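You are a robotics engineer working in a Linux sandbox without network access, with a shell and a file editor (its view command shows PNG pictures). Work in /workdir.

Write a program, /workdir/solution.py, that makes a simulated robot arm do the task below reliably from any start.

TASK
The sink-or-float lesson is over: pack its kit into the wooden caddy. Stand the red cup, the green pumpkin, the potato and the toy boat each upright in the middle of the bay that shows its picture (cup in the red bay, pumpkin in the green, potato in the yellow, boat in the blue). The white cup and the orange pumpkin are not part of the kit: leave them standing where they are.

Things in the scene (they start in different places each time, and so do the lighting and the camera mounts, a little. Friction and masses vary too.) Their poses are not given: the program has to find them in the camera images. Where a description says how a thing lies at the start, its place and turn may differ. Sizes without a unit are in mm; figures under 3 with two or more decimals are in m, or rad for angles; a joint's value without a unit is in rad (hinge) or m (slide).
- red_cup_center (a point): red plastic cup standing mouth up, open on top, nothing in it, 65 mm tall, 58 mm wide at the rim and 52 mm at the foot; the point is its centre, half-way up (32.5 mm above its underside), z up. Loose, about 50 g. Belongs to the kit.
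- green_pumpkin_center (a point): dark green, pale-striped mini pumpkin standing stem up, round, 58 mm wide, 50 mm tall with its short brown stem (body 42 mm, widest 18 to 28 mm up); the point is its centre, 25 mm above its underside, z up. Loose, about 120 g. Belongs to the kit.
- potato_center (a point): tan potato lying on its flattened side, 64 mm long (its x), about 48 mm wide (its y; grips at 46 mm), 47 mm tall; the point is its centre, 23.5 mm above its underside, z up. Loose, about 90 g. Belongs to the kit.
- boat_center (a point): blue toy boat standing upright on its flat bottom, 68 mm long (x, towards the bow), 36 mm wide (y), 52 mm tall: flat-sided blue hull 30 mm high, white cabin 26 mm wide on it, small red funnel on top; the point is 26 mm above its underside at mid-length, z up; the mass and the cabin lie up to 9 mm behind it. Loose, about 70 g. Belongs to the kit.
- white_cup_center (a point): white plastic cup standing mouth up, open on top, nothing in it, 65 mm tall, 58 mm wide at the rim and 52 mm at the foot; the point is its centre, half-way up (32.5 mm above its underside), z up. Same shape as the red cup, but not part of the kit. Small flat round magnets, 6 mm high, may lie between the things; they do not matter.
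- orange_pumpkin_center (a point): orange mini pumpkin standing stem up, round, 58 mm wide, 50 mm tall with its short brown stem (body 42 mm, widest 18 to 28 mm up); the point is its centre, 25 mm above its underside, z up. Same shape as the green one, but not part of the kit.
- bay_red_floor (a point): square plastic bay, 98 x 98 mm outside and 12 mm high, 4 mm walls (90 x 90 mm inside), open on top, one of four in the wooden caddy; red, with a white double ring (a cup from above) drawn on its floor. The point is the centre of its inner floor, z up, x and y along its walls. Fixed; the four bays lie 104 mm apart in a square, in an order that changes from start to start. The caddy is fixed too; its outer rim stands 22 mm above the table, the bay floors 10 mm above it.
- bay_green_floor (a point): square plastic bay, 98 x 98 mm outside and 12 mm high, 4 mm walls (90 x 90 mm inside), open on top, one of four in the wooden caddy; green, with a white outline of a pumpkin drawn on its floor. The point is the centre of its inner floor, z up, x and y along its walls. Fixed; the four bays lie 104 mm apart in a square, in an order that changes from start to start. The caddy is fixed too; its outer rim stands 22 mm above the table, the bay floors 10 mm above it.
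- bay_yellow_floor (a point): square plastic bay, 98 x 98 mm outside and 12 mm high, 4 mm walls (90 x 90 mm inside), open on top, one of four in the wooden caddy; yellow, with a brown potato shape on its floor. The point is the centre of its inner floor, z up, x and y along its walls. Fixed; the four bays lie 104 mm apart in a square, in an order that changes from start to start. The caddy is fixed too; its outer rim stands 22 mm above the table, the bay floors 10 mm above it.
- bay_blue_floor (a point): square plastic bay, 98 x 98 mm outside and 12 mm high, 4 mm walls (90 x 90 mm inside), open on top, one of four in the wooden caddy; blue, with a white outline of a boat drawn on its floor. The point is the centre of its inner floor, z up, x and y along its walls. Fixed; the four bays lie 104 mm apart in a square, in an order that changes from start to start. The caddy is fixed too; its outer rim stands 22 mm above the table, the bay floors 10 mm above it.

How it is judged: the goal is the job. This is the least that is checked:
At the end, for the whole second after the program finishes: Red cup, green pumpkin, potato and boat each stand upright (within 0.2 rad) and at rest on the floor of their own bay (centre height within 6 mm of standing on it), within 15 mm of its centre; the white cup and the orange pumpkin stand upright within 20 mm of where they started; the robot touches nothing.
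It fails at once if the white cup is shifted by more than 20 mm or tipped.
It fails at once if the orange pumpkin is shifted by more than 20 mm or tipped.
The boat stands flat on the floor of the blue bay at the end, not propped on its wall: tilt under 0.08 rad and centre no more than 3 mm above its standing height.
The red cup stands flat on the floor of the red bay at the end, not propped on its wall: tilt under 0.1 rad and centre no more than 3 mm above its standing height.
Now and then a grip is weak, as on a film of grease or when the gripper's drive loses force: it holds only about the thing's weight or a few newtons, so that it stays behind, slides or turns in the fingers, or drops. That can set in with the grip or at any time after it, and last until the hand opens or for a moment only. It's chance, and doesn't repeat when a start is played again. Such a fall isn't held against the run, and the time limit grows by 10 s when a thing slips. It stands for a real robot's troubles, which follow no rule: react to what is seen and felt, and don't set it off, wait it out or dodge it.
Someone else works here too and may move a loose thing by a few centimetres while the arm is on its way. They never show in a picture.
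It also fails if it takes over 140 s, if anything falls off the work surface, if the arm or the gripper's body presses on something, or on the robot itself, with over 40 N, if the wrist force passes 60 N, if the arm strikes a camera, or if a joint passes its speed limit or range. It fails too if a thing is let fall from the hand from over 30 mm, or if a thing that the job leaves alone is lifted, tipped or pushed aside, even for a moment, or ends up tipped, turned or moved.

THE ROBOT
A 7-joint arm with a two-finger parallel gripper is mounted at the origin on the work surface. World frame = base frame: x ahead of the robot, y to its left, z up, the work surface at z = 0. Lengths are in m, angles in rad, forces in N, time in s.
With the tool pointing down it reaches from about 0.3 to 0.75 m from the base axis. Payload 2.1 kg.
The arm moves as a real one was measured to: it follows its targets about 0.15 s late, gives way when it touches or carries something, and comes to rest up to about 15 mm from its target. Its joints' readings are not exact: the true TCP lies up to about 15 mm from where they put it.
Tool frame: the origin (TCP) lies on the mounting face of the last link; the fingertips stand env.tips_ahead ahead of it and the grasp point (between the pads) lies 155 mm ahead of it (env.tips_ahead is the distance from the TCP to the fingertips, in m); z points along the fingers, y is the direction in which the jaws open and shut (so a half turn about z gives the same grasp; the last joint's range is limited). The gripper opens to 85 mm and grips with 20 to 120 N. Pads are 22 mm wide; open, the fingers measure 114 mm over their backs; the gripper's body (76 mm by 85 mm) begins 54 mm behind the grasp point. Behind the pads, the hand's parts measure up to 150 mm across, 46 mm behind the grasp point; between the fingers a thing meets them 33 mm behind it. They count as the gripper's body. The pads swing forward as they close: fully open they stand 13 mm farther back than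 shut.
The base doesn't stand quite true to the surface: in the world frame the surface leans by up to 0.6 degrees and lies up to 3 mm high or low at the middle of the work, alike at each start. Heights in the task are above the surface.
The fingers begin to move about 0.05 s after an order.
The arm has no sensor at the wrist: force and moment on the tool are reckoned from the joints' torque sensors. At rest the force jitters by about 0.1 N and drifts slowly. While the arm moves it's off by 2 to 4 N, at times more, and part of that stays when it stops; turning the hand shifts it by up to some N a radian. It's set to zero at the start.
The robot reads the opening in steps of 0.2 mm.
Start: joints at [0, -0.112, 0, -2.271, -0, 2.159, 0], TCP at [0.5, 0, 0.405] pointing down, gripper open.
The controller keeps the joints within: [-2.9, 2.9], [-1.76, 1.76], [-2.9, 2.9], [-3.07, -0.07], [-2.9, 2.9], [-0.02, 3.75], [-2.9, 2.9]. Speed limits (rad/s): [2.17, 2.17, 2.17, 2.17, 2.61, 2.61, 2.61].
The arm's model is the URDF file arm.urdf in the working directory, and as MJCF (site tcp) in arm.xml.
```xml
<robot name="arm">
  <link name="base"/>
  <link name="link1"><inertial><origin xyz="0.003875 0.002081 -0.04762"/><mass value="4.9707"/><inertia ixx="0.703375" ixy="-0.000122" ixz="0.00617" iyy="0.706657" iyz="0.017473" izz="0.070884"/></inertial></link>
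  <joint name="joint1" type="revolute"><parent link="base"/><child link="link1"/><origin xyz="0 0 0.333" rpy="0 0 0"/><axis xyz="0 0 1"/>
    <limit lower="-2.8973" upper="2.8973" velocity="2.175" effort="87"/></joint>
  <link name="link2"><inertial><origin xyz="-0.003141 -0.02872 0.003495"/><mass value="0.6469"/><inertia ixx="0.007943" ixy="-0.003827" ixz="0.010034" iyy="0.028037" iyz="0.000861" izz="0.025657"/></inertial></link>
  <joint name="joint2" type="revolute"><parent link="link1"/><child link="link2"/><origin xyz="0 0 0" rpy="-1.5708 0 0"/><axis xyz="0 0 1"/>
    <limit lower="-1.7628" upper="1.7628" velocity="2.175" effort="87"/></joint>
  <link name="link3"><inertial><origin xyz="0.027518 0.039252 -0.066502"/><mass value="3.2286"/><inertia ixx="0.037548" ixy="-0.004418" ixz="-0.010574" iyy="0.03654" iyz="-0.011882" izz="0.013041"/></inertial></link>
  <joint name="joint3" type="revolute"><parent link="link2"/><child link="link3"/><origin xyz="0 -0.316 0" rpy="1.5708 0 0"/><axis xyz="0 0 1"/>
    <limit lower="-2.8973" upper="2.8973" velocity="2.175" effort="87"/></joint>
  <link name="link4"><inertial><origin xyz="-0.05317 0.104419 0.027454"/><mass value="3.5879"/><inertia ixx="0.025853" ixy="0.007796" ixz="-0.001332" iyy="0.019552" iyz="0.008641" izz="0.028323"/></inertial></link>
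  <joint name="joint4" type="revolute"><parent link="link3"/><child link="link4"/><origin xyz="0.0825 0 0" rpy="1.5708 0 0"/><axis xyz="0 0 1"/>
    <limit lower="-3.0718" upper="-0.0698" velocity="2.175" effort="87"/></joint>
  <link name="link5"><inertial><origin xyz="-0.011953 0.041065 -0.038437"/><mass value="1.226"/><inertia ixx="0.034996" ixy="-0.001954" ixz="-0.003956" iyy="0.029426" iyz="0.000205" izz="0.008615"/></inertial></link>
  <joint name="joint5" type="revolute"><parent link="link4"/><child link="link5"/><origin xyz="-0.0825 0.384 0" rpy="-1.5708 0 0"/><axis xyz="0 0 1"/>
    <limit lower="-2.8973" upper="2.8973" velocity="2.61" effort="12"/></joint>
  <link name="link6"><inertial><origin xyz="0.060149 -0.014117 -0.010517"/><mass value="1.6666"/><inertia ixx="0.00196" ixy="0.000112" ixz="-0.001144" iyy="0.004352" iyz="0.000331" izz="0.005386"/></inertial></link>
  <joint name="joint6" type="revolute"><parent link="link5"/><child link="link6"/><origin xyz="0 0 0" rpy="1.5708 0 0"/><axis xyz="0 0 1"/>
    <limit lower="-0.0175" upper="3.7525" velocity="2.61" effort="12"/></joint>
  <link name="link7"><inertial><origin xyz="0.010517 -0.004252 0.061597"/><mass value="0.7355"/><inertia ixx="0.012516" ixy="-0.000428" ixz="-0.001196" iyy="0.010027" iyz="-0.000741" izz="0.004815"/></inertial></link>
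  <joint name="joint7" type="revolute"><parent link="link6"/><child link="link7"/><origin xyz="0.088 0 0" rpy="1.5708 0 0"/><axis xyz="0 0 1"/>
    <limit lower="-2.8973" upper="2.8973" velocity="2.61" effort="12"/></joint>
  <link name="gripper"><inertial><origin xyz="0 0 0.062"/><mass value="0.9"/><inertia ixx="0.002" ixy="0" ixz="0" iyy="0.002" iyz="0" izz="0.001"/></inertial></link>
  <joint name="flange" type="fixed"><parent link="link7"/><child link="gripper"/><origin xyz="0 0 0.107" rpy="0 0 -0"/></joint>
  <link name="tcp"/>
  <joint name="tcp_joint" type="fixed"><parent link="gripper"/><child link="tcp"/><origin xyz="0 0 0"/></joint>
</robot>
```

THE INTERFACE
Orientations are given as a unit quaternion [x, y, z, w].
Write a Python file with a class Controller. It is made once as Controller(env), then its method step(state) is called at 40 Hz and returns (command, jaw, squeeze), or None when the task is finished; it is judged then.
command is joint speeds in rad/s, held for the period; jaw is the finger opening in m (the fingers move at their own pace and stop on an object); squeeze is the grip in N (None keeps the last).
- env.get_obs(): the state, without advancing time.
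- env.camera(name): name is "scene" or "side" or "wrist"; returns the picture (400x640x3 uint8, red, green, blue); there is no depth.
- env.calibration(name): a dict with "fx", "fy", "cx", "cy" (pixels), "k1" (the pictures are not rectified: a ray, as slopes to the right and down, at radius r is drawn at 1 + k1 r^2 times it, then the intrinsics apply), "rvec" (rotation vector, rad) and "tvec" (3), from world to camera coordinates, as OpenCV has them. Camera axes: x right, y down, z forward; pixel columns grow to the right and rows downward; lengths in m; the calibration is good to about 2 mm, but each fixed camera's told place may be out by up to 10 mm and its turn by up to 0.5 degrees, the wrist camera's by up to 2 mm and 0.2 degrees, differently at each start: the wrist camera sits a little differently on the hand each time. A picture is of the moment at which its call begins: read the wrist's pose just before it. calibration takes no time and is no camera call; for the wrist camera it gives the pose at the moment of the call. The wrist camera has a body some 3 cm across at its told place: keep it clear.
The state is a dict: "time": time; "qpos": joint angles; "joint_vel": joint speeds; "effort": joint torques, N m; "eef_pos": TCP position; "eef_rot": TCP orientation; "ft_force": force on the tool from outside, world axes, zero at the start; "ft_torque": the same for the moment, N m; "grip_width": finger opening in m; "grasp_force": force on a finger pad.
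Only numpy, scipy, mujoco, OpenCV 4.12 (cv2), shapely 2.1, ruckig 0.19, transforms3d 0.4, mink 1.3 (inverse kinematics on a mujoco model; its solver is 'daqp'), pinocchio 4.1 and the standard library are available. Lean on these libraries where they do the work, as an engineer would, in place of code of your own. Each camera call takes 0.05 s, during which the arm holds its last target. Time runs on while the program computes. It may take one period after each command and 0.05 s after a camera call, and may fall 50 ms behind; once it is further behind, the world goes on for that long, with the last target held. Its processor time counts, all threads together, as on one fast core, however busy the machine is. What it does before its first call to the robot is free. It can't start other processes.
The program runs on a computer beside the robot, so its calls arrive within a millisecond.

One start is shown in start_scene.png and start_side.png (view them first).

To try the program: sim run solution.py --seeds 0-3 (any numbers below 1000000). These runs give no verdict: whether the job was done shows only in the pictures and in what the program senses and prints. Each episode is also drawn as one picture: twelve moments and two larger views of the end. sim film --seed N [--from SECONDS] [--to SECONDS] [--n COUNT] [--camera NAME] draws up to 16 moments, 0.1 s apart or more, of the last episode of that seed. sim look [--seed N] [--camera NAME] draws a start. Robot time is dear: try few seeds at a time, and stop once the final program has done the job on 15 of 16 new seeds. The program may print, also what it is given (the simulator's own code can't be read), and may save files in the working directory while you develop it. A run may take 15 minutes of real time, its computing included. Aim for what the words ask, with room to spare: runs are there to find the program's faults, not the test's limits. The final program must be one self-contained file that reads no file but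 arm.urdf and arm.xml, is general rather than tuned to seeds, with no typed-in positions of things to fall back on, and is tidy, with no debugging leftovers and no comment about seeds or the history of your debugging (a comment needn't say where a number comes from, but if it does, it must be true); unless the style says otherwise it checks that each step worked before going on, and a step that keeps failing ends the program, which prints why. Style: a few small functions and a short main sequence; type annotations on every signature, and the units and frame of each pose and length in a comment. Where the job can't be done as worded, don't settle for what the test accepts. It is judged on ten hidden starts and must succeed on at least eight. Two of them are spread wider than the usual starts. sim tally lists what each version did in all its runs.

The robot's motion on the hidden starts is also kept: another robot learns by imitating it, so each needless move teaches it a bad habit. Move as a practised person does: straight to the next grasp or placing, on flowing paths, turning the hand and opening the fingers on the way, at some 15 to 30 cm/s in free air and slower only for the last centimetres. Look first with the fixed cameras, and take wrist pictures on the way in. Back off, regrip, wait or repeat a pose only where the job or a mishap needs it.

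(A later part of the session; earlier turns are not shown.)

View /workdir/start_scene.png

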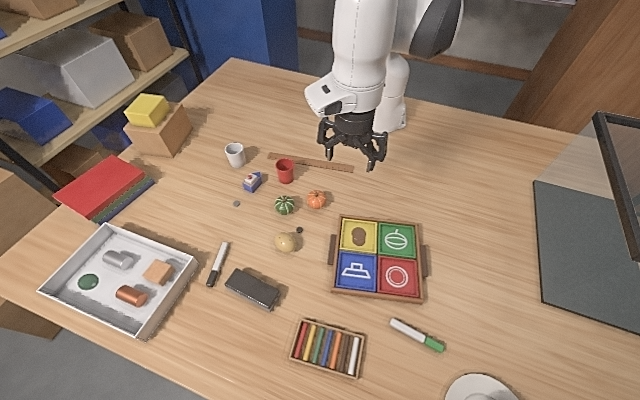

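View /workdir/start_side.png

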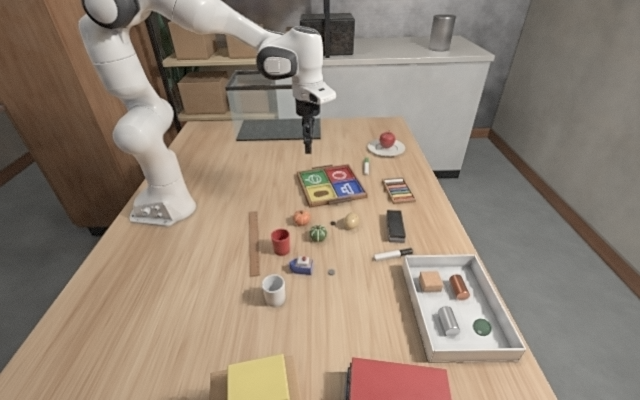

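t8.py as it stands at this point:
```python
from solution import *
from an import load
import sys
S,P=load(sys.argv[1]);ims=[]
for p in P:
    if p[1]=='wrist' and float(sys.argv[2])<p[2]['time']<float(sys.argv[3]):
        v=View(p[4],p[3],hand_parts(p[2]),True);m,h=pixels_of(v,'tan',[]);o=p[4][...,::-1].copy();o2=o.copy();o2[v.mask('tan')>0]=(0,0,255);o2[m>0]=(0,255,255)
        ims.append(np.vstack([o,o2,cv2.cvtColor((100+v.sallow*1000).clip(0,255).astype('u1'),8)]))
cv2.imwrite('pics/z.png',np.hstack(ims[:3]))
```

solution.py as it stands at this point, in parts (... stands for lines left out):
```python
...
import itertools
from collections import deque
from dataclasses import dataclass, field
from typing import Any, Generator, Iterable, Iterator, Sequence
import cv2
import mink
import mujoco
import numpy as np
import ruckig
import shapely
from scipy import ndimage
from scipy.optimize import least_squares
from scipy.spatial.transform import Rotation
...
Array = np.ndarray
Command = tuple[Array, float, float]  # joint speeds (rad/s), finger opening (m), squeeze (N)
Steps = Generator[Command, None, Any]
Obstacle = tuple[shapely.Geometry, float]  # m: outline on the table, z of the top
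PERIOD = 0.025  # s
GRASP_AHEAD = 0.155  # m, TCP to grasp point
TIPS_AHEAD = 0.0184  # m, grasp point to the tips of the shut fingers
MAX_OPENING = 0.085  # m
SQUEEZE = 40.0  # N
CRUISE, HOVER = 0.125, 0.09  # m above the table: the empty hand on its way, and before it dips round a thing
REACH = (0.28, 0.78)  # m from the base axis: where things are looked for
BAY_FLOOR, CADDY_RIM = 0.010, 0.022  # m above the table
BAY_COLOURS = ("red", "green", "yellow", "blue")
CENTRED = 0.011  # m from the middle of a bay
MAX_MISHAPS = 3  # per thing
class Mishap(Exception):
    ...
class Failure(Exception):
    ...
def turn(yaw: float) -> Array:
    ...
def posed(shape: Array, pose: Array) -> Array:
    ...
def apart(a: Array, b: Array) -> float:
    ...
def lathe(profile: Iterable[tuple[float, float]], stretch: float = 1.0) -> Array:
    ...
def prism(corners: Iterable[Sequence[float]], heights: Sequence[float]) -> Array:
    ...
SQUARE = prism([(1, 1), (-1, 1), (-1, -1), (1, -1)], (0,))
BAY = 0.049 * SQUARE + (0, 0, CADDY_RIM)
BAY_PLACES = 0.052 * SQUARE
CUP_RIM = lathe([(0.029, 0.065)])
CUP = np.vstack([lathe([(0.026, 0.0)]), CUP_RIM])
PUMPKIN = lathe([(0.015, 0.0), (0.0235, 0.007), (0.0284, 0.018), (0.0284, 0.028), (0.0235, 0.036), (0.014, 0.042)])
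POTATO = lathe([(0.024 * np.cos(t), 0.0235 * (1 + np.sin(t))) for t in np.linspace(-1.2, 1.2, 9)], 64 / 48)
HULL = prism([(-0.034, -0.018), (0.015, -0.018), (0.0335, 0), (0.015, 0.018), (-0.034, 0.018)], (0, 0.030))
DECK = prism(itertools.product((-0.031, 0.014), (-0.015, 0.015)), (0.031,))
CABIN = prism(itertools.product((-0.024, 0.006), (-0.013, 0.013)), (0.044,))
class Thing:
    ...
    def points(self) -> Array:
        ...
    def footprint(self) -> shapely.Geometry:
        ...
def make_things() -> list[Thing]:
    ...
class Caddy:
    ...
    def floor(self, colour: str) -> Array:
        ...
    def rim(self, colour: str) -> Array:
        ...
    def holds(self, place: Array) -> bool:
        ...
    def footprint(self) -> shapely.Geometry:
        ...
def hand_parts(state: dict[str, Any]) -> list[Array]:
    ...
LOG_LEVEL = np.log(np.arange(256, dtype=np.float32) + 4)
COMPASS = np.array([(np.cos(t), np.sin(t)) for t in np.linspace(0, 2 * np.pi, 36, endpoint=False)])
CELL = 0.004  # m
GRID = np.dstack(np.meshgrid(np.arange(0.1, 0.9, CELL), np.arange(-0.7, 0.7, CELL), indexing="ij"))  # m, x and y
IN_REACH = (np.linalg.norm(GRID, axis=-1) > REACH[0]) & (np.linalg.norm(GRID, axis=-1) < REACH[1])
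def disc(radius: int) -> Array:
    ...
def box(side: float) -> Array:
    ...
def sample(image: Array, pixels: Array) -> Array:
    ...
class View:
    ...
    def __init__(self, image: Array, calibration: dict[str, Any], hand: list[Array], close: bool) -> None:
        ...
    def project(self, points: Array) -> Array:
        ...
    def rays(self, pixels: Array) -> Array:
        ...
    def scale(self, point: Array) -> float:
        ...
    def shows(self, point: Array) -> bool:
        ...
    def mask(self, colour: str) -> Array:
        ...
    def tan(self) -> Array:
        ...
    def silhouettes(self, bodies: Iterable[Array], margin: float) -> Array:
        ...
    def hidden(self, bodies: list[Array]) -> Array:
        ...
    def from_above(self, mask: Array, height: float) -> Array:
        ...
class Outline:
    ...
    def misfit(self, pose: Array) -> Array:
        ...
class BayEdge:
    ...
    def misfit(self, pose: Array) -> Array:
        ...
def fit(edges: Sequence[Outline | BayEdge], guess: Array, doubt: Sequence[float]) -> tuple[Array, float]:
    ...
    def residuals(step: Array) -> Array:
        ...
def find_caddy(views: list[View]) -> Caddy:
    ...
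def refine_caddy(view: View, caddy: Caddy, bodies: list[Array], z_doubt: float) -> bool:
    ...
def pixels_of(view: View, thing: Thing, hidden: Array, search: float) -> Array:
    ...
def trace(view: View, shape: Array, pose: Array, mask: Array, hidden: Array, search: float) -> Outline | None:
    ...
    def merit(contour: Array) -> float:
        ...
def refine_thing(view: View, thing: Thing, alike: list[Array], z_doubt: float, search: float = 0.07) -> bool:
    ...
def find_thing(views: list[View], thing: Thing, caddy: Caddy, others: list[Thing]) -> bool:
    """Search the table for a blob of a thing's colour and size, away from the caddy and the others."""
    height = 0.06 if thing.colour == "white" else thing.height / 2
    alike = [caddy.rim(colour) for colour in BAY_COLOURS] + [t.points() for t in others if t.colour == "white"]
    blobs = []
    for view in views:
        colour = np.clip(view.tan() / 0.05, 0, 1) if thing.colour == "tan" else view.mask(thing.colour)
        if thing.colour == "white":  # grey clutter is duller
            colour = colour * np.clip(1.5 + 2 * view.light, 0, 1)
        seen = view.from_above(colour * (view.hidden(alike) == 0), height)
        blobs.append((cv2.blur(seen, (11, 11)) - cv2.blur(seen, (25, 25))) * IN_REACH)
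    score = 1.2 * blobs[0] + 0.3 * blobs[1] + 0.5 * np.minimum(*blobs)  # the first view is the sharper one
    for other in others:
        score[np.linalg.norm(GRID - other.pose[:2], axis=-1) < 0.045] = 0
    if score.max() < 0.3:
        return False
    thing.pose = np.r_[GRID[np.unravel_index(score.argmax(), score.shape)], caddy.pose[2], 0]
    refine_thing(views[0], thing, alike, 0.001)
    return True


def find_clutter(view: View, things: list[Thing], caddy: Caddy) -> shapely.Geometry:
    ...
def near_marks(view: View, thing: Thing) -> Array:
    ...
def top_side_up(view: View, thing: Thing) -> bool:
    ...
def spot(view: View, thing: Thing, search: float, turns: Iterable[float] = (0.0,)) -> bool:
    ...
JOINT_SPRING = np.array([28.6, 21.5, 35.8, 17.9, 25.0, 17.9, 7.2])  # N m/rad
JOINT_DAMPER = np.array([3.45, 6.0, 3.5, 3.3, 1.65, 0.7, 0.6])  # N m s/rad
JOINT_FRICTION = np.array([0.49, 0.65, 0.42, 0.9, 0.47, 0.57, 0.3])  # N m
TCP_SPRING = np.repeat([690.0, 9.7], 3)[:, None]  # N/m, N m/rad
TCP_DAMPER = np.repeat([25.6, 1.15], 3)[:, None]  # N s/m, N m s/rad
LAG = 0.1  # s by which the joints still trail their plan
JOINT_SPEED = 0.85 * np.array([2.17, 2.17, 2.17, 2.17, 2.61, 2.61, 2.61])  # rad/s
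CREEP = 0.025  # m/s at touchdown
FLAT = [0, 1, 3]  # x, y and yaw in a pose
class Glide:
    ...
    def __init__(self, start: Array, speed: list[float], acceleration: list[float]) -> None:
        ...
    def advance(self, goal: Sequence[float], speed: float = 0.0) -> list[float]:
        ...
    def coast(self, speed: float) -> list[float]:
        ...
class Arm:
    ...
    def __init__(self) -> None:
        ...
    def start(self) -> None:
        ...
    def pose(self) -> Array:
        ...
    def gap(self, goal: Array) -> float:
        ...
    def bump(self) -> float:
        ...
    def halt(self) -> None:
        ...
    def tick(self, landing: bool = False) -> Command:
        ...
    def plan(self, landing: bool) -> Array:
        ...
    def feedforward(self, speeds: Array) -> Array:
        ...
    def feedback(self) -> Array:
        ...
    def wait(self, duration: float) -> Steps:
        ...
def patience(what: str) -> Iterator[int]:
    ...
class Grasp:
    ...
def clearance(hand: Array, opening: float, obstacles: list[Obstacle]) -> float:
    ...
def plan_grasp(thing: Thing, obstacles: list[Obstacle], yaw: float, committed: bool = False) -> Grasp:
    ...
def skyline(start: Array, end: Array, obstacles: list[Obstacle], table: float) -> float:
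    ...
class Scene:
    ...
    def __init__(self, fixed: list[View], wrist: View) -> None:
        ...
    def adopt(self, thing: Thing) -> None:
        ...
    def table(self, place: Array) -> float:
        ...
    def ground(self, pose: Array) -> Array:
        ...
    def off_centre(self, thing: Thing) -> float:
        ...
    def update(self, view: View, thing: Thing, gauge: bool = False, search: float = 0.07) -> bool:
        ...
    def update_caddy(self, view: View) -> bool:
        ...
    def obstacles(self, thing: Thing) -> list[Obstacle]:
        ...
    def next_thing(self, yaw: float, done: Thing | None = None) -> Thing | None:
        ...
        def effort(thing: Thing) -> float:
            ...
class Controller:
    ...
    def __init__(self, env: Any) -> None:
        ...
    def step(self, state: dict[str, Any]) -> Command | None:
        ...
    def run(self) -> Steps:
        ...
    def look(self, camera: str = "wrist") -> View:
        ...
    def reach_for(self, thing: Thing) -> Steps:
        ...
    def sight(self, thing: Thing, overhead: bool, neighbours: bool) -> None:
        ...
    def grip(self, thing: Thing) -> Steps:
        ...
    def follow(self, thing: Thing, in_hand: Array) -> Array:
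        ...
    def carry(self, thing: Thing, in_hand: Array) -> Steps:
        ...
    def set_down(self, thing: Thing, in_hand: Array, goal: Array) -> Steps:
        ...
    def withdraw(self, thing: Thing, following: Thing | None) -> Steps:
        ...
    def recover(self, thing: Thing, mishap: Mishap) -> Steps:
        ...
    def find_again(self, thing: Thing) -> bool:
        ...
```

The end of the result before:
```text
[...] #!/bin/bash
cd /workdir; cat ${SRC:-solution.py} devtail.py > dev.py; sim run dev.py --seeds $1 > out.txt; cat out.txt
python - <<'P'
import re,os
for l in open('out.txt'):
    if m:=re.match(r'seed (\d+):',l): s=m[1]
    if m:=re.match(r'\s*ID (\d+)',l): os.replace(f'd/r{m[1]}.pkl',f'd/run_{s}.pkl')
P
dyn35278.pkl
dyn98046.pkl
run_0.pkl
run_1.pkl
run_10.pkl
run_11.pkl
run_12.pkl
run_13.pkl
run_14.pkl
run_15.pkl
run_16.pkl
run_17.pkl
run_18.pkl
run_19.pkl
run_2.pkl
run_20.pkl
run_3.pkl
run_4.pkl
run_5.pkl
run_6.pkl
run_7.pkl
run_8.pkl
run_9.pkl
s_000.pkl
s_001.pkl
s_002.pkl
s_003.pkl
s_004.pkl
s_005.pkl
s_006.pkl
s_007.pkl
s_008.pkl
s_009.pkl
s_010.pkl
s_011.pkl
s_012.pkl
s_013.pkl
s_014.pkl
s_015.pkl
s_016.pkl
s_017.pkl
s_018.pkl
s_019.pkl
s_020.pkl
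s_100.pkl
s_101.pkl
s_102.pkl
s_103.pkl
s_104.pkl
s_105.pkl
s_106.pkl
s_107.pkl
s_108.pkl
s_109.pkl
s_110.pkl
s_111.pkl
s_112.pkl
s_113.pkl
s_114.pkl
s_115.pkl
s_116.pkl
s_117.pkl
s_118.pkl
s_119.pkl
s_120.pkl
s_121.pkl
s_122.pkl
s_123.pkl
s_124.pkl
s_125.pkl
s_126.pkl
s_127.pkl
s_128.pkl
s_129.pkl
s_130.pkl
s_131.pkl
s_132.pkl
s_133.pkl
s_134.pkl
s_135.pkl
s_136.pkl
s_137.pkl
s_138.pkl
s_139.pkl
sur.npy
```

```bash
cd /workdir; cat -n solution.py | sed -n 900,1000p; timeout 600 python t9.py
```

```text
   900	    def set_down(self, thing: Thing, in_hand: Array, goal: Array) -> Steps:
   901	        """Lower the thing until it is felt to stand, which should be with the hand at goal, and let go."""
   902	        arm = self.arm
   903	        arm.goal = goal + (0, 0, 0.005, 0)
   904	        for _ in patience(f"set the {thing.name} down"):
   905	            hand = self.follow(thing, in_hand)
   906	            arm.touching = hand[2] < goal[2] + 0.008
   907	            if arm.bump() > (2.5 if arm.touching else 8) or arm.planned[2] < goal[2] - 0.011:
   908	                break
   909	            yield arm.tick(landing=True)
   910	        arm.goal[2], arm.opening = hand[2], thing.width + 0.015
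   911	        for _ in patience("open the fingers"):
   912	            yield arm.tick()
   913	            if arm.state["grip_width"] > thing.width + 0.003:
   914	                break
   915	        arm.touching, thing.pose = False, self.scene.ground(thing.pose)
   916	
   917	    def withdraw(self, thing: Thing, following: Thing | None) -> Steps:
   918	        """Rise off a thing, veering towards the following one, and check that it stands in the middle of its bay."""
   919	        arm, scene = self.arm, self.scene
   920	        table = scene.table(thing.pose)
   921	        onward = plan_grasp(following, scene.obstacles(following), arm.planned[3]).hand if following else arm.goal
   922	        arm.goal[2] = table + CRUISE
   923	        for _ in patience("lift the hand"):
   924	            if arm.planned[2] > thing.pose[2] + thing.height + 0.003:
   925	                arm.goal[FLAT] = onward[FLAT]
   926	            if arm.pose()[2] > table + CRUISE - 0.02:
   927	                break
   928	            yield arm.tick()
   929	        if not spot(self.look(), thing, 0.014) or scene.off_centre(thing) > CENTRED:
   930	            raise Mishap(f"the {thing.name} is not seen upright in the middle of its bay")
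   931	        thing.packed = True
   932	
   933	    def recover(self, thing: Thing, mishap: Mishap) -> Steps:
   934	        """Lift the hand and find the thing again, from higher up if need be."""
   935	        arm, scene = self.arm, self.scene
   936	        print(f"At {arm.state['time']:.1f} s {mishap}.")
   937	        thing.mishaps += 1
   938	        arm.touching = False
   939	        arm.halt()
   940	        for height in (0.15, 0.27):
   941	            arm.goal[2] = scene.table(thing.pose) + height
   942	            yield from arm.wait(0.8)
   943	            if thing.mishaps > MAX_MISHAPS:
   944	                raise Failure(f"{mishap}, after {thing.mishaps} tries")
   945	            if self.find_again(thing):
   946	                thing.packed = scene.off_centre(thing) < CENTRED - 0.003
   947	                return
   948	        raise Failure(f"the {thing.name} is nowhere to be seen standing upright")
   949	
   950	    def find_again(self, thing: Thing) -> bool:
   951	        """Look for a thing near where it was, then in its own bay, then all over the table."""
   952	        scene, view, last = self.scene, self.look(), thing.pose
   953	        if scene.update(view, thing, search=0.15):
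   954	            return True
   955	        if scene.off_centre(thing) < 0.12:
   956	            thing.pose = np.r_[scene.caddy.floor(thing.bay), last[3]]
   957	            if spot(view, thing, 0.035, np.linspace(-0.75, 0.75, 11) if thing.oblong else (0.0,)):
   958	                return True
   959	        others = [t for t in scene.things if t is not thing]
   960	        if find_thing([self.look("scene"), self.look("side")], thing, scene.caddy, others):
   961	            scene.adopt(thing)
   962	            return True
   963	        thing.pose = last
   964	        return False
000 re 1.1/0.6 gr 1.3/0.3 or 1.2/0.3 wh 1.0/0.6 bo 1.1/0.1 ta 1.1/0.2
001 re 1.0/0.1 gr 1.2/0.0 or 1.0/0.5 wh 0.9/0.5 bo 0.8/0.3 ta 1.1/0.2
002 re 1.1/0.2 gr 1.3/0.0 or 1.0/0.5 wh 1.1/0.4 bo 1.1/0.0 ta 1.2/0.2
003 re 1.0/0.3 gr 1.2/0.3 or 1.1/0.3 wh 1.1/0.5 bo 1.0/0.3 ta 1.1/0.3
004 re 1.2/0.3 gr 1.2/0.2 or 1.1/0.3 wh 1.3/0.4 bo 0.8/0.3 ta 1.1/0.5
005 re 0.9/0.2 gr 1.2/0.0 or 1.2/0.5 wh 1.1/0.6 bo 0.9/0.0 ta 1.1/0.3
006 re 1.1/0.1 gr 1.2/0.0 or 1.2/0.1 wh 1.2/0.4 bo 1.2/0.3 ta 1.1/0.3
007 re 0.9/0.5 gr 1.3/0.2 or 1.1/0.3 wh 1.2/0.7 bo 1.0/0.3 ta 1.2/0.5
008 re 1.1/0.2 gr 1.1/0.2 or 0.9/0.5 wh 1.2/0.5 bo 0.7/0.3 ta 1.2/0.3
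009 re 1.0/0.4 gr 1.2/0.3 or 1.1/0.4 wh 1.0/0.5 bo 1.0/0.4 ta 1.1/0.5
010 re 1.0/0.0 gr 0.8/0.0 or 1.1/0.1 wh 0.9/0.5 bo 0.7/0.4 ta 1.0/0.2
011 re 1.1/0.0 gr 1.1/0.0 or 1.2/0.4 wh 1.2/0.4 bo 1.1/0.2 ta 1.1/0.2
012 re 1.2/0.3 gr 1.2/0.3 or 1.0/0.5 wh 1.2/0.5 bo 1.0/0.4 ta 1.0/0.3
013 re 1.0/0.1 gr 1.3/0.0 or 1.1/0.2 wh 1.2/0.5 bo 1.0/0.0 ta 1.0/0.2
014 re 1.0/0.1 gr 1.1/0.2 or 1.0/0.5 wh 1.2/0.5 bo 1.0/0.3 ta 1.1/0.4
015 re 1.0/0.1 gr 1.4/0.0 or 1.1/0.5 wh 1.3/0.6 bo 1.0/0.1 ta 1.1/0.3
016 re 1.1/0.1 gr 1.1/0.1 or 0.8/0.5 wh 1.2/0.5 bo 1.0/0.3 ta 1.1/0.3
017 re 1.0/0.3 gr 1.2/0.2 or 1.0/0.3 wh 0.9/0.5 bo 0.9/0.3 ta 1.1/0.3
018 re 1.2/0.0 gr 1.3/0.1 or 1.0/0.4 wh 1.2/0.5 bo 1.0/0.1 ta 0.8/0.2
019 re 1.0/0.3 gr 1.3/0.4 or 1.2/0.4 wh 1.2/0.6 bo 1.0/0.4 ta 1.1/0.3
020 re 1.1/0.1 gr 1.4/0.1 or 1.1/0.5 wh 1.2/0.5 bo 0.9/0.2 ta 1.1/0.3
100 re 1.0/0.1 gr 1.2/0.2 or 0.9/0.1 wh 1.2/0.5 bo 0.9/0.4 ta 1.1/0.2
101 re 1.1/0.4 gr 1.2/0.0 or 1.0/0.5 wh 1.1/0.6 bo 0.9/0.0 ta 1.1/0.3
102 re 0.9/0.2 gr 1.1/0.3 or 1.0/0.5 wh 1.2/0.8 bo 0.8/0.3 ta 1.2/0.2
103 re 1.0/0.1 gr 0.9/0.2 or 1.0/0.5 wh 0.6/0.6 bo 0.9/0.4 ta 0.8/0.3
104 re 1.1/0.1 gr 1.3/0.1 or 0.9/0.5 wh 1.3/0.5 bo 0.9/0.1 ta 1.2/0.4
105 re 1.1/0.2 gr 1.3/0.1 or 1.2/0.2 wh 1.0/0.4 bo 0.9/0.2 ta 1.1/0.3
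106 re 1.0/0.1 gr 1.0/0.0 or 0.9/0.1 wh 1.0/0.5 bo 0.9/0.3 ta 1.2/0.2
107 re 1.2/0.0 gr 1.2/0.1 or 1.0/0.3 wh 1.2/0.5 bo 0.9/0.2 ta 1.2/0.3
108 re 1.0/0.4 gr 1.0/0.3 or 0.9/0.3 wh 1.1/0.5 bo 1.0/0.4 ta 0.8/0.4
109 re 1.0/0.2 gr 1.2/0.1 or 1.0/0.5 wh 1.2/0.4 bo 1.1/0.0 ta 1.2/0.5
110 re 1.0/0.2 gr 1.2/0.4 or 1.2/0.5 wh 1.2/0.6 bo 1.1/0.0 ta 1.2/0.3
111 re 0.9/0.5 gr 1.2/0.4 or 1.1/0.5 wh 0.8/0.7 bo 1.1/0.4 ta 1.2/0.3
112 re 0.8/0.4 gr 1.4/0.4 or 1.1/0.2 wh 1.2/0.5 bo 1.0/0.3 ta 1.1/0.2
113 re 0.9/0.2 gr 1.3/0.3 or 1.1/0.4 wh 1.3/0.5 bo 1.0/0.3 ta 1.2/0.3
114 re 1.0/0.4 gr 1.3/0.0 or 1.0/0.5 wh 1.0/0.5 bo 0.9/0.2 ta 1.1/0.2
115 re 1.0/0.2 gr 1.3/0.2 or 1.1/0.2 wh 1.2/0.6 bo 1.0/0.3 ta 1.1/0.3
116 re 1.0/0.3 gr 1.2/0.3 or 1.1/0.6 wh 1.3/0.5 bo 0.8/0.3 ta 1.2/0.3
117 re 1.1/0.4 gr 1.2/0.0 or 1.1/0.5 wh 0.9/0.6 bo 1.1/0.3 ta 1.1/0.4
118 re 0.9/0.2 gr 1.1/0.5 or 1.0/0.3 wh 1.1/0.8 bo 1.0/0.4 ta 1.0/0.4
119 re 1.1/0.2 gr 1.0/0.4 or 1.2/0.3 wh 1.2/0.4 bo 1.1/0.4 ta 1.0/0.3
120 re 1.1/0.2 gr 1.3/0.3 or 0.9/0.6 wh 0.9/0.8 bo 0.9/0.4 ta 1.2/0.5
121 re 0.9/0.2 gr 1.2/0.0 or 1.2/0.5 wh 1.2/0.6 bo 0.9/0.1 ta 1.0/0.3
122 re 1.1/0.1 gr 1.2/0.1 or 1.1/0.3 wh 1.1/0.6 bo 0.8/0.2 ta 1.1/0.2
123 re 1.0/0.3 gr 1.2/0.2 or 1.1/0.3 wh 1.1/0.4 bo 1.1/0.4 ta 1.0/0.4
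124 re 1.0/0.1 gr 1.2/0.2 or 0.7/0.5 wh 1.3/0.5 bo 1.0/0.3 ta 1.1/0.3
125 re 1.0/0.2 gr 1.3/0.2 or 1.2/0.3 wh 1.3/0.6 bo 1.0/0.3 ta 1.2/0.3
126 re 1.0/0.1 gr 1.3/0.2 or 0.9/0.6 wh 1.2/0.4 bo 0.9/0.3 ta 1.0/0.2
127 re 1.0/0.3 gr 1.2/0.2 or 1.3/0.3 wh 1.1/0.5 bo 1.3/0.4 ta 1.1/0.5
128 re 1.1/0.3 gr 1.2/0.2 or 0.8/0.4 wh 1.2/0.4 bo 0.9/0.5 ta 1.0/0.3
129 re 1.0/0.1 gr 1.2/0.0 or 0.9/0.5 wh 1.3/0.6 bo 1.1/0.2 ta 0.9/0.2
130 re 1.0/0.2 gr 1.0/0.2 or 1.0/0.2 wh 1.2/0.7 bo 0.9/0.3 ta 1.1/0.5
131 re 1.2/0.1 gr 1.3/0.0 or 1.1/0.4 wh! 0.8/0.6 bo 0.8/0.1 ta 1.1/0.1
132 re 1.0/0.2 gr 1.1/0.1 or 1.0/0.4 wh 1.0/0.3 bo 0.9/0.4 ta 0.8/0.4
133 re 1.1/0.4 gr 1.0/0.2 or 0.7/0.5 wh 0.9/0.5 bo 0.7/0.4 ta 1.1/0.2
134 re 0.9/0.3 gr 1.2/0.3 or 1.0/0.5 wh 1.2/0.5 bo 1.0/0.3 ta 1.1/0.3
135 re 1.1/0.1 gr 1.3/0.3 or 1.2/0.2 wh 1.2/0.6 bo 0.9/0.6 ta 1.1/0.3
136 re 1.0/0.1 gr 1.1/0.0 or 1.1/0.2 wh 1.3/0.5 bo 1.0/0.1 ta 1.0/0.3
137 re 1.1/0.5 gr 1.1/0.2 or 1.0/0.3 wh 1.1/0.7 bo 1.0/0.4 ta 1.1/0.4
138 re 1.0/0.7 gr 1.3/0.1 or 0.9/0.6 wh 1.1/0.5 bo 0.9/0.3 ta 1.2/0.3
139 re 1.1/0.1 gr 1.3/0.1 or 1.2/0.5 wh 1.1/0.7 bo 1.0/0.2 ta 1.1/0.2
[[  366.9  -465.5    -0.1    -1.8]
 [  312.9  -482.4    -0.1    -2.4]
 [  290.5  -493.8    -0.     -1.4]
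 [  386.3  -412.     -0.     -1.7]
 [  316.7  -459.     -0.1 -1490.8]
 [  323.7  -476.4    -0.   -756.7]
 [  420.2    48.     -0.   -254. ]] [[ 705.9   51.2    0.     1.9]
 [ 674.4   38.2   -0.     1.7]
 [ 673.1  -34.1    0.1    2. ]
 [ 706.2  -15.8    0.1    1.3]
 [ 688.7    5.6    0.1 5903.9]
 [ 702.7   33.6    0.  6645.4]
 [ 629.5  344.6    0.   253.2]]
```

```bash
cd /workdir; cat > t12.py <<'E'
import pickle,sys
src=open('solution.py').read().replace("    if score.max() < 0.3:","    c=np.unravel_index(score.argmax(), score.shape);s2=(score*(np.linalg.norm(GRID-GRID[c],axis=-1)>.06));c2=np.unravel_index(s2.argmax(),s2.shape);thing.sc=[(np.r_[GRID[k],height],score[k],blobs[0][k],blobs[1][k]) for k in (c,c2)]\n    if score.max() < 0.05:")
exec(src)
A=[]
for a in sys.argv[1:]:
    n,k=a.split(':');k=int(k)
    d=pickle.load(open(f'd/s_{n}.pkl','rb'));vs=[View(d[c],d[c+'_cal'],hand_parts(d['obs']),c=='wrist') for c in('scene','side','wrist')]
    cad=find_caddy(vs[:2]);T=make_things();[find_thing(vs[:2],x,cad,T[:i]) for i,x in enumerate(T)]
    print(n,[(np.round(p,2),round(s,2),round(float(a),2),round(float(b),2)) for p,s,a,b in T[k].sc])
    R=[]
    for v,c in zip(vs,('scene','side')):
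        im=d[c][...,::-1].copy();m=im.copy();m[v.mask(T[k].colour)>0]=(255,0,255)
        for j,(p,*_) in enumerate(T[k].sc):
            for x in(im,m):cv2.circle(x,tuple(v.project(p).astype(int).tolist()),22,[(0,255,0),(0,0,255)][j],1)
        R+=[im[80:380,100:540],m[80:380,100:540]]
    A.append(np.hstack(R))
cv2.imwrite('pics/z.png',np.vstack(A))
E
timeout 100 python t12.py 103:3 111:3 120:3 131:3 124:2
```

View /workdir/pics/z.png

```text
103 [(array([ 0.5 , -0.34,  0.06]), np.float32(0.63), 0.53, 0.0), (array([0.26, 0.19, 0.06]), np.float32(0.58), 0.48, 0.0)]
111 [(array([ 0.47, -0.42,  0.06]), np.float32(0.85), 0.39, 0.59), (array([0.15, 0.55, 0.06]), np.float32(0.67), 0.4, 0.23)]
120 [(array([ 0.42, -0.13,  0.06]), np.float32(0.86), 0.41, 0.57), (array([ 0.7 , -0.12,  0.06]), np.float32(0.77), 0.64, 0.0)]
131 [(array([ 0.44, -0.03,  0.06]), np.float32(0.8), 0.39, 0.45), (array([ 0.42, -0.12,  0.06]), np.float32(0.64), 0.43, 0.15)]
124 [(array([ 0.29, -0.09,  0.02]), np.float32(0.72), 0.47, 0.21), (array([ 0.47, -0.61,  0.02]), np.float32(0.48), 0.4, 0.0)]
```

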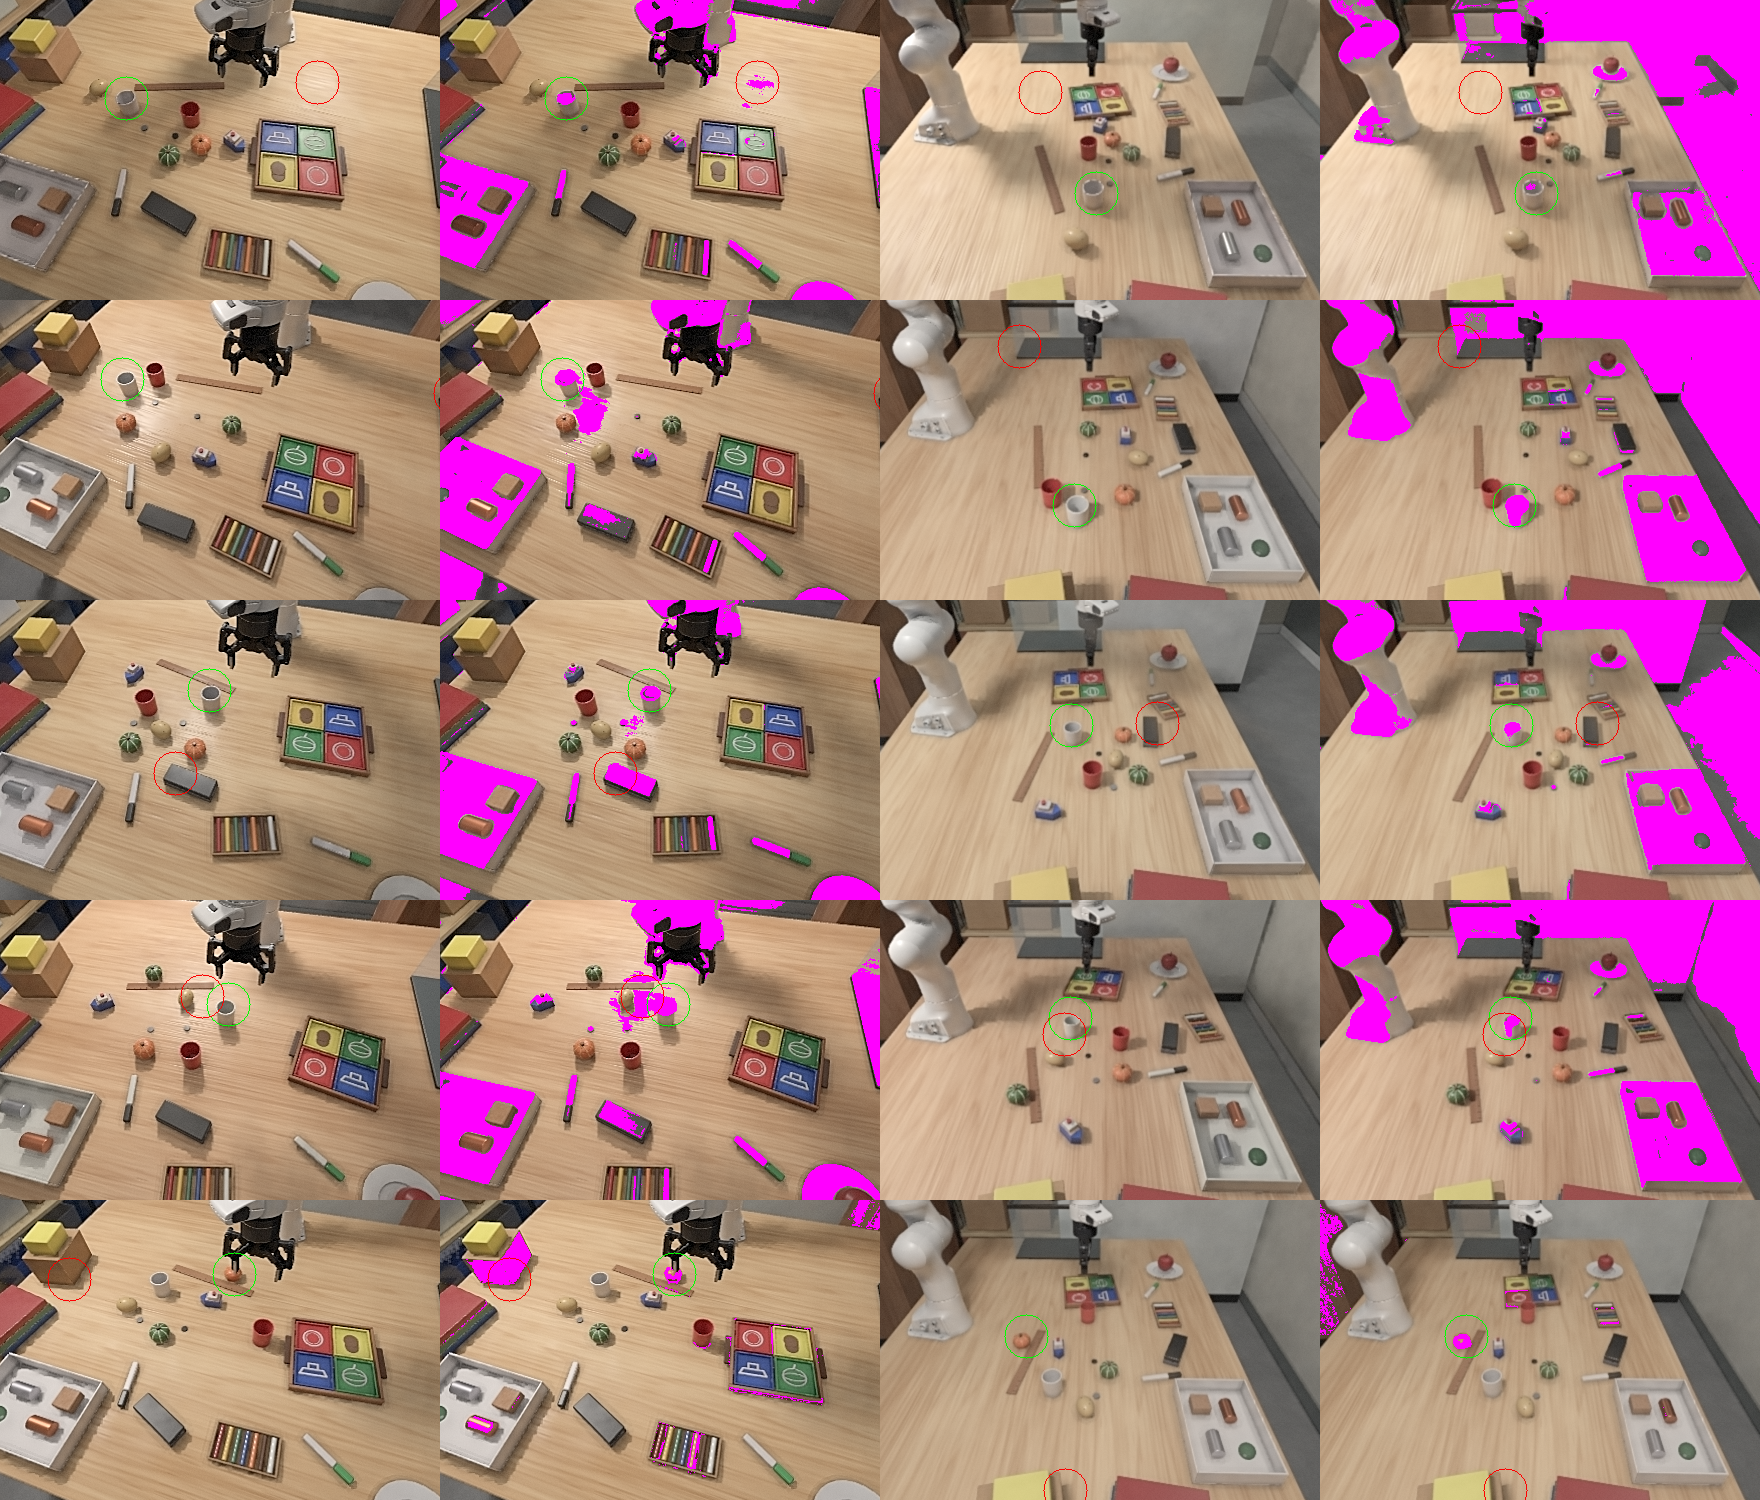

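```bash
cd /workdir; cat > t13.py <<'E'
import pickle,glob
exec(open('solution.py').read())
D=[]
for f in sorted(glob.glob('d/s_*.pkl')):
    d=pickle.load(open(f,'rb'));vs=[View(d[c],d[c+'_cal'],hand_parts(d['obs']),c=='wrist') for c in('scene','side')]
    cad=find_caddy(vs);T=make_things();[find_thing(vs,x,cad,T[:i]) for i,x in enumerate(T)]
    D.append((f[4:7],vs,cad,T))
def blobs(vs,cad,T,k,fn):
    th=T[k];height = 0.06 if th.colour == "white" else th.height / 2
    alike = [cad.rim(c) for c in BAY_COLOURS] + [t.points() for t in T[:k] if t.colour == "white"]
    B=[]
    for v in vs:
        s=v.from_above(fn(v,th)*(v.hidden(alike)==0),height);B.append((cv2.blur(s,(11,11))-cv2.blur(s,(25,25)))*IN_REACH)
    return B
std=lambda v,t: np.clip(v.tan()/.05,0,1) if t.colour=='tan' else v.mask(t.colour)
def wh(l,a=-.065,b=-.08): return lambda v,t:((v.rg<a)&(v.gb<b)&(v.gb>-.3)&(v.sallow<.15)&(v.light>l)).astype('f4')
def soft(v,t): return np.clip(-(v.rg+v.gb)/.2,0,1)*(v.gb>-.3)*(v.sallow<.15)*np.clip(3+3.3*v.light,0,1)
comb={'old':lambda a,b:1.2*a+.3*b+.5*np.minimum(a,b),'geo':lambda a,b:.7*a+.2*b+1.1*np.sqrt(a.clip(0)*b.clip(0)),'geo2':lambda a,b:.4*a+.15*b+1.4*np.sqrt(a.clip(0)*b.clip(0))}
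for k,nm,fn in [(k,'std',std) for k in range(6)]+[(3,'l.8',wh(-.8)),(3,'l.8loose',wh(-.8,-.04,-.05)),(3,'soft',soft)]:
    BB=[blobs(vs,cad,T,k,fn) for n,vs,cad,T in D]
    for cn,c in comb.items():
        R=[]
        for (n,vs,cad,T),B in zip(D,BB):
            s=c(*B)
            for o in T[:k]: s[np.linalg.norm(GRID-o.pose[:2],axis=-1)<.045]=0
            r=np.linalg.norm(GRID-T[k].pose[:2],axis=-1);a,b=s[r<.03].max(),s[r>.06].max();R.append((b/a,n,a))
        R.sort(reverse=True);print(T[k].colour,nm,cn,' '.join('%s %.2f'%(n,r) for r,n,a in R[:5]),'min %.2f'%min(x[2] for x in R))
E
timeout 900 python t13.py
```

```text
red std old 108 0.30 007 0.30 123 0.28 111 0.25 137 0.25 min 0.81
red std geo 128 0.22 007 0.20 112 0.18 108 0.18 139 0.16 min 0.82
red std geo2 128 0.20 139 0.18 133 0.16 101 0.13 007 0.11 min 0.80
green std old 118 0.43 119 0.39 111 0.33 110 0.30 019 0.29 min 0.80
green std geo 118 0.43 119 0.39 111 0.32 110 0.32 019 0.28 min 0.46
green std geo2 118 0.41 119 0.40 110 0.33 111 0.31 019 0.29 min 0.27
orange std old 133 0.78 124 0.67 138 0.66 120 0.65 016 0.63 min 0.69
orange std geo 138 0.67 133 0.50 124 0.40 120 0.39 016 0.37 min 0.62
orange std geo2 138 0.67 121 0.31 133 0.31 116 0.30 015 0.30 min 0.57
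white std old 130 0.90 117 0.89 118 0.74 131 0.73 103 0.72 min 0.79
white std geo 117 0.91 130 0.89 118 0.73 102 0.72 103 0.71 min 0.60
white std geo2 117 0.95 130 0.88 010 0.78 103 0.77 118 0.73 min 0.51
boat std old 135 0.67 128 0.58 010 0.52 133 0.50 008 0.45 min 0.66
boat std geo 135 0.67 128 0.58 010 0.52 103 0.44 118 0.37 min 0.40
boat std geo2 135 0.67 128 0.58 010 0.55 103 0.44 118 0.37 min 0.23
tan std old 127 0.49 132 0.47 130 0.47 109 0.46 108 0.46 min 0.78
tan std geo 132 0.63 127 0.50 130 0.48 108 0.46 009 0.45 min 0.63
tan std geo2 132 0.77 127 0.51 130 0.48 108 0.47 009 0.46 min 0.52
white l.8 old 130 0.90 117 0.90 114 0.84 103 0.78 125 0.76 min 0.80
white l.8 geo 103 0.99 117 0.90 130 0.90 114 0.80 125 0.74 min 0.60
white l.8 geo2 103 1.14 117 0.94 130 0.89 114 0.79 010 0.79 min 0.51
white l.8loose old 131 1.74 111 1.61 130 1.09 117 0.97 114 0.89 min 0.42
white l.8loose geo 131 1.44 111 1.35 130 1.09 117 0.98 114 0.90 min 0.52
white l.8loose geo2 131 1.39 111 1.27 130 1.10 117 1.01 114 0.90 min 0.53
white soft old 111 1.40 131 1.30 130 1.05 117 1.03 020 0.96 min 0.56
white soft geo 111 1.19 131 1.12 130 1.06 117 1.03 020 0.89 min 0.65
white soft geo2 111 1.13 131 1.08 130 1.08 117 1.04 020 0.86 min 0.66
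```

```bash
cd /workdir; sed -i 's/^    if thing.colour == "white":  # grey clutter is duller/XX/' solution.py; cp solution.py keep.py; python - <<'E'
s=open('solution.py').read()
s=s.replace('''        if thing.colour == "white":  # grey clutter is duller
            colour = colour * np.clip(1.5 + 2 * view.light, 0, 1)
''','')
open('solution.py','w').write(s)
E
timeout 100 python t12.py 130:3 117:3 118:3 138:2 135:4
```

View /workdir/pics/z.png

```text
130 [(array([ 0.38, -0.14,  0.06]), np.float32(1.19), 0.61, 0.57), (array([ 0.77, -0.1 ,  0.06]), np.float32(1.06), 0.54, 0.52)]
117 [(array([ 0.63, -0.11,  0.06]), np.float32(0.96), 0.58, 0.32), (array([0.53, 0.52, 0.06]), np.float32(0.86), 0.42, 0.45)]
118 [(array([ 0.54, -0.42,  0.06]), np.float32(1.17), 0.58, 0.62), (array([0.54, 0.52, 0.06]), np.float32(0.87), 0.43, 0.44)]
138 [(array([ 0.59, -0.1 ,  0.02]), np.float32(0.93), 0.6, 0.26), (array([ 0.29, -0.33,  0.02]), np.float32(0.62), 0.39, 0.18)]
135 [(array([ 0.44, -0.13,  0.03]), np.float32(0.94), 0.45, 0.56), (array([ 0.78, -0.04,  0.03]), np.float32(0.63), 0.31, 0.34)]
```

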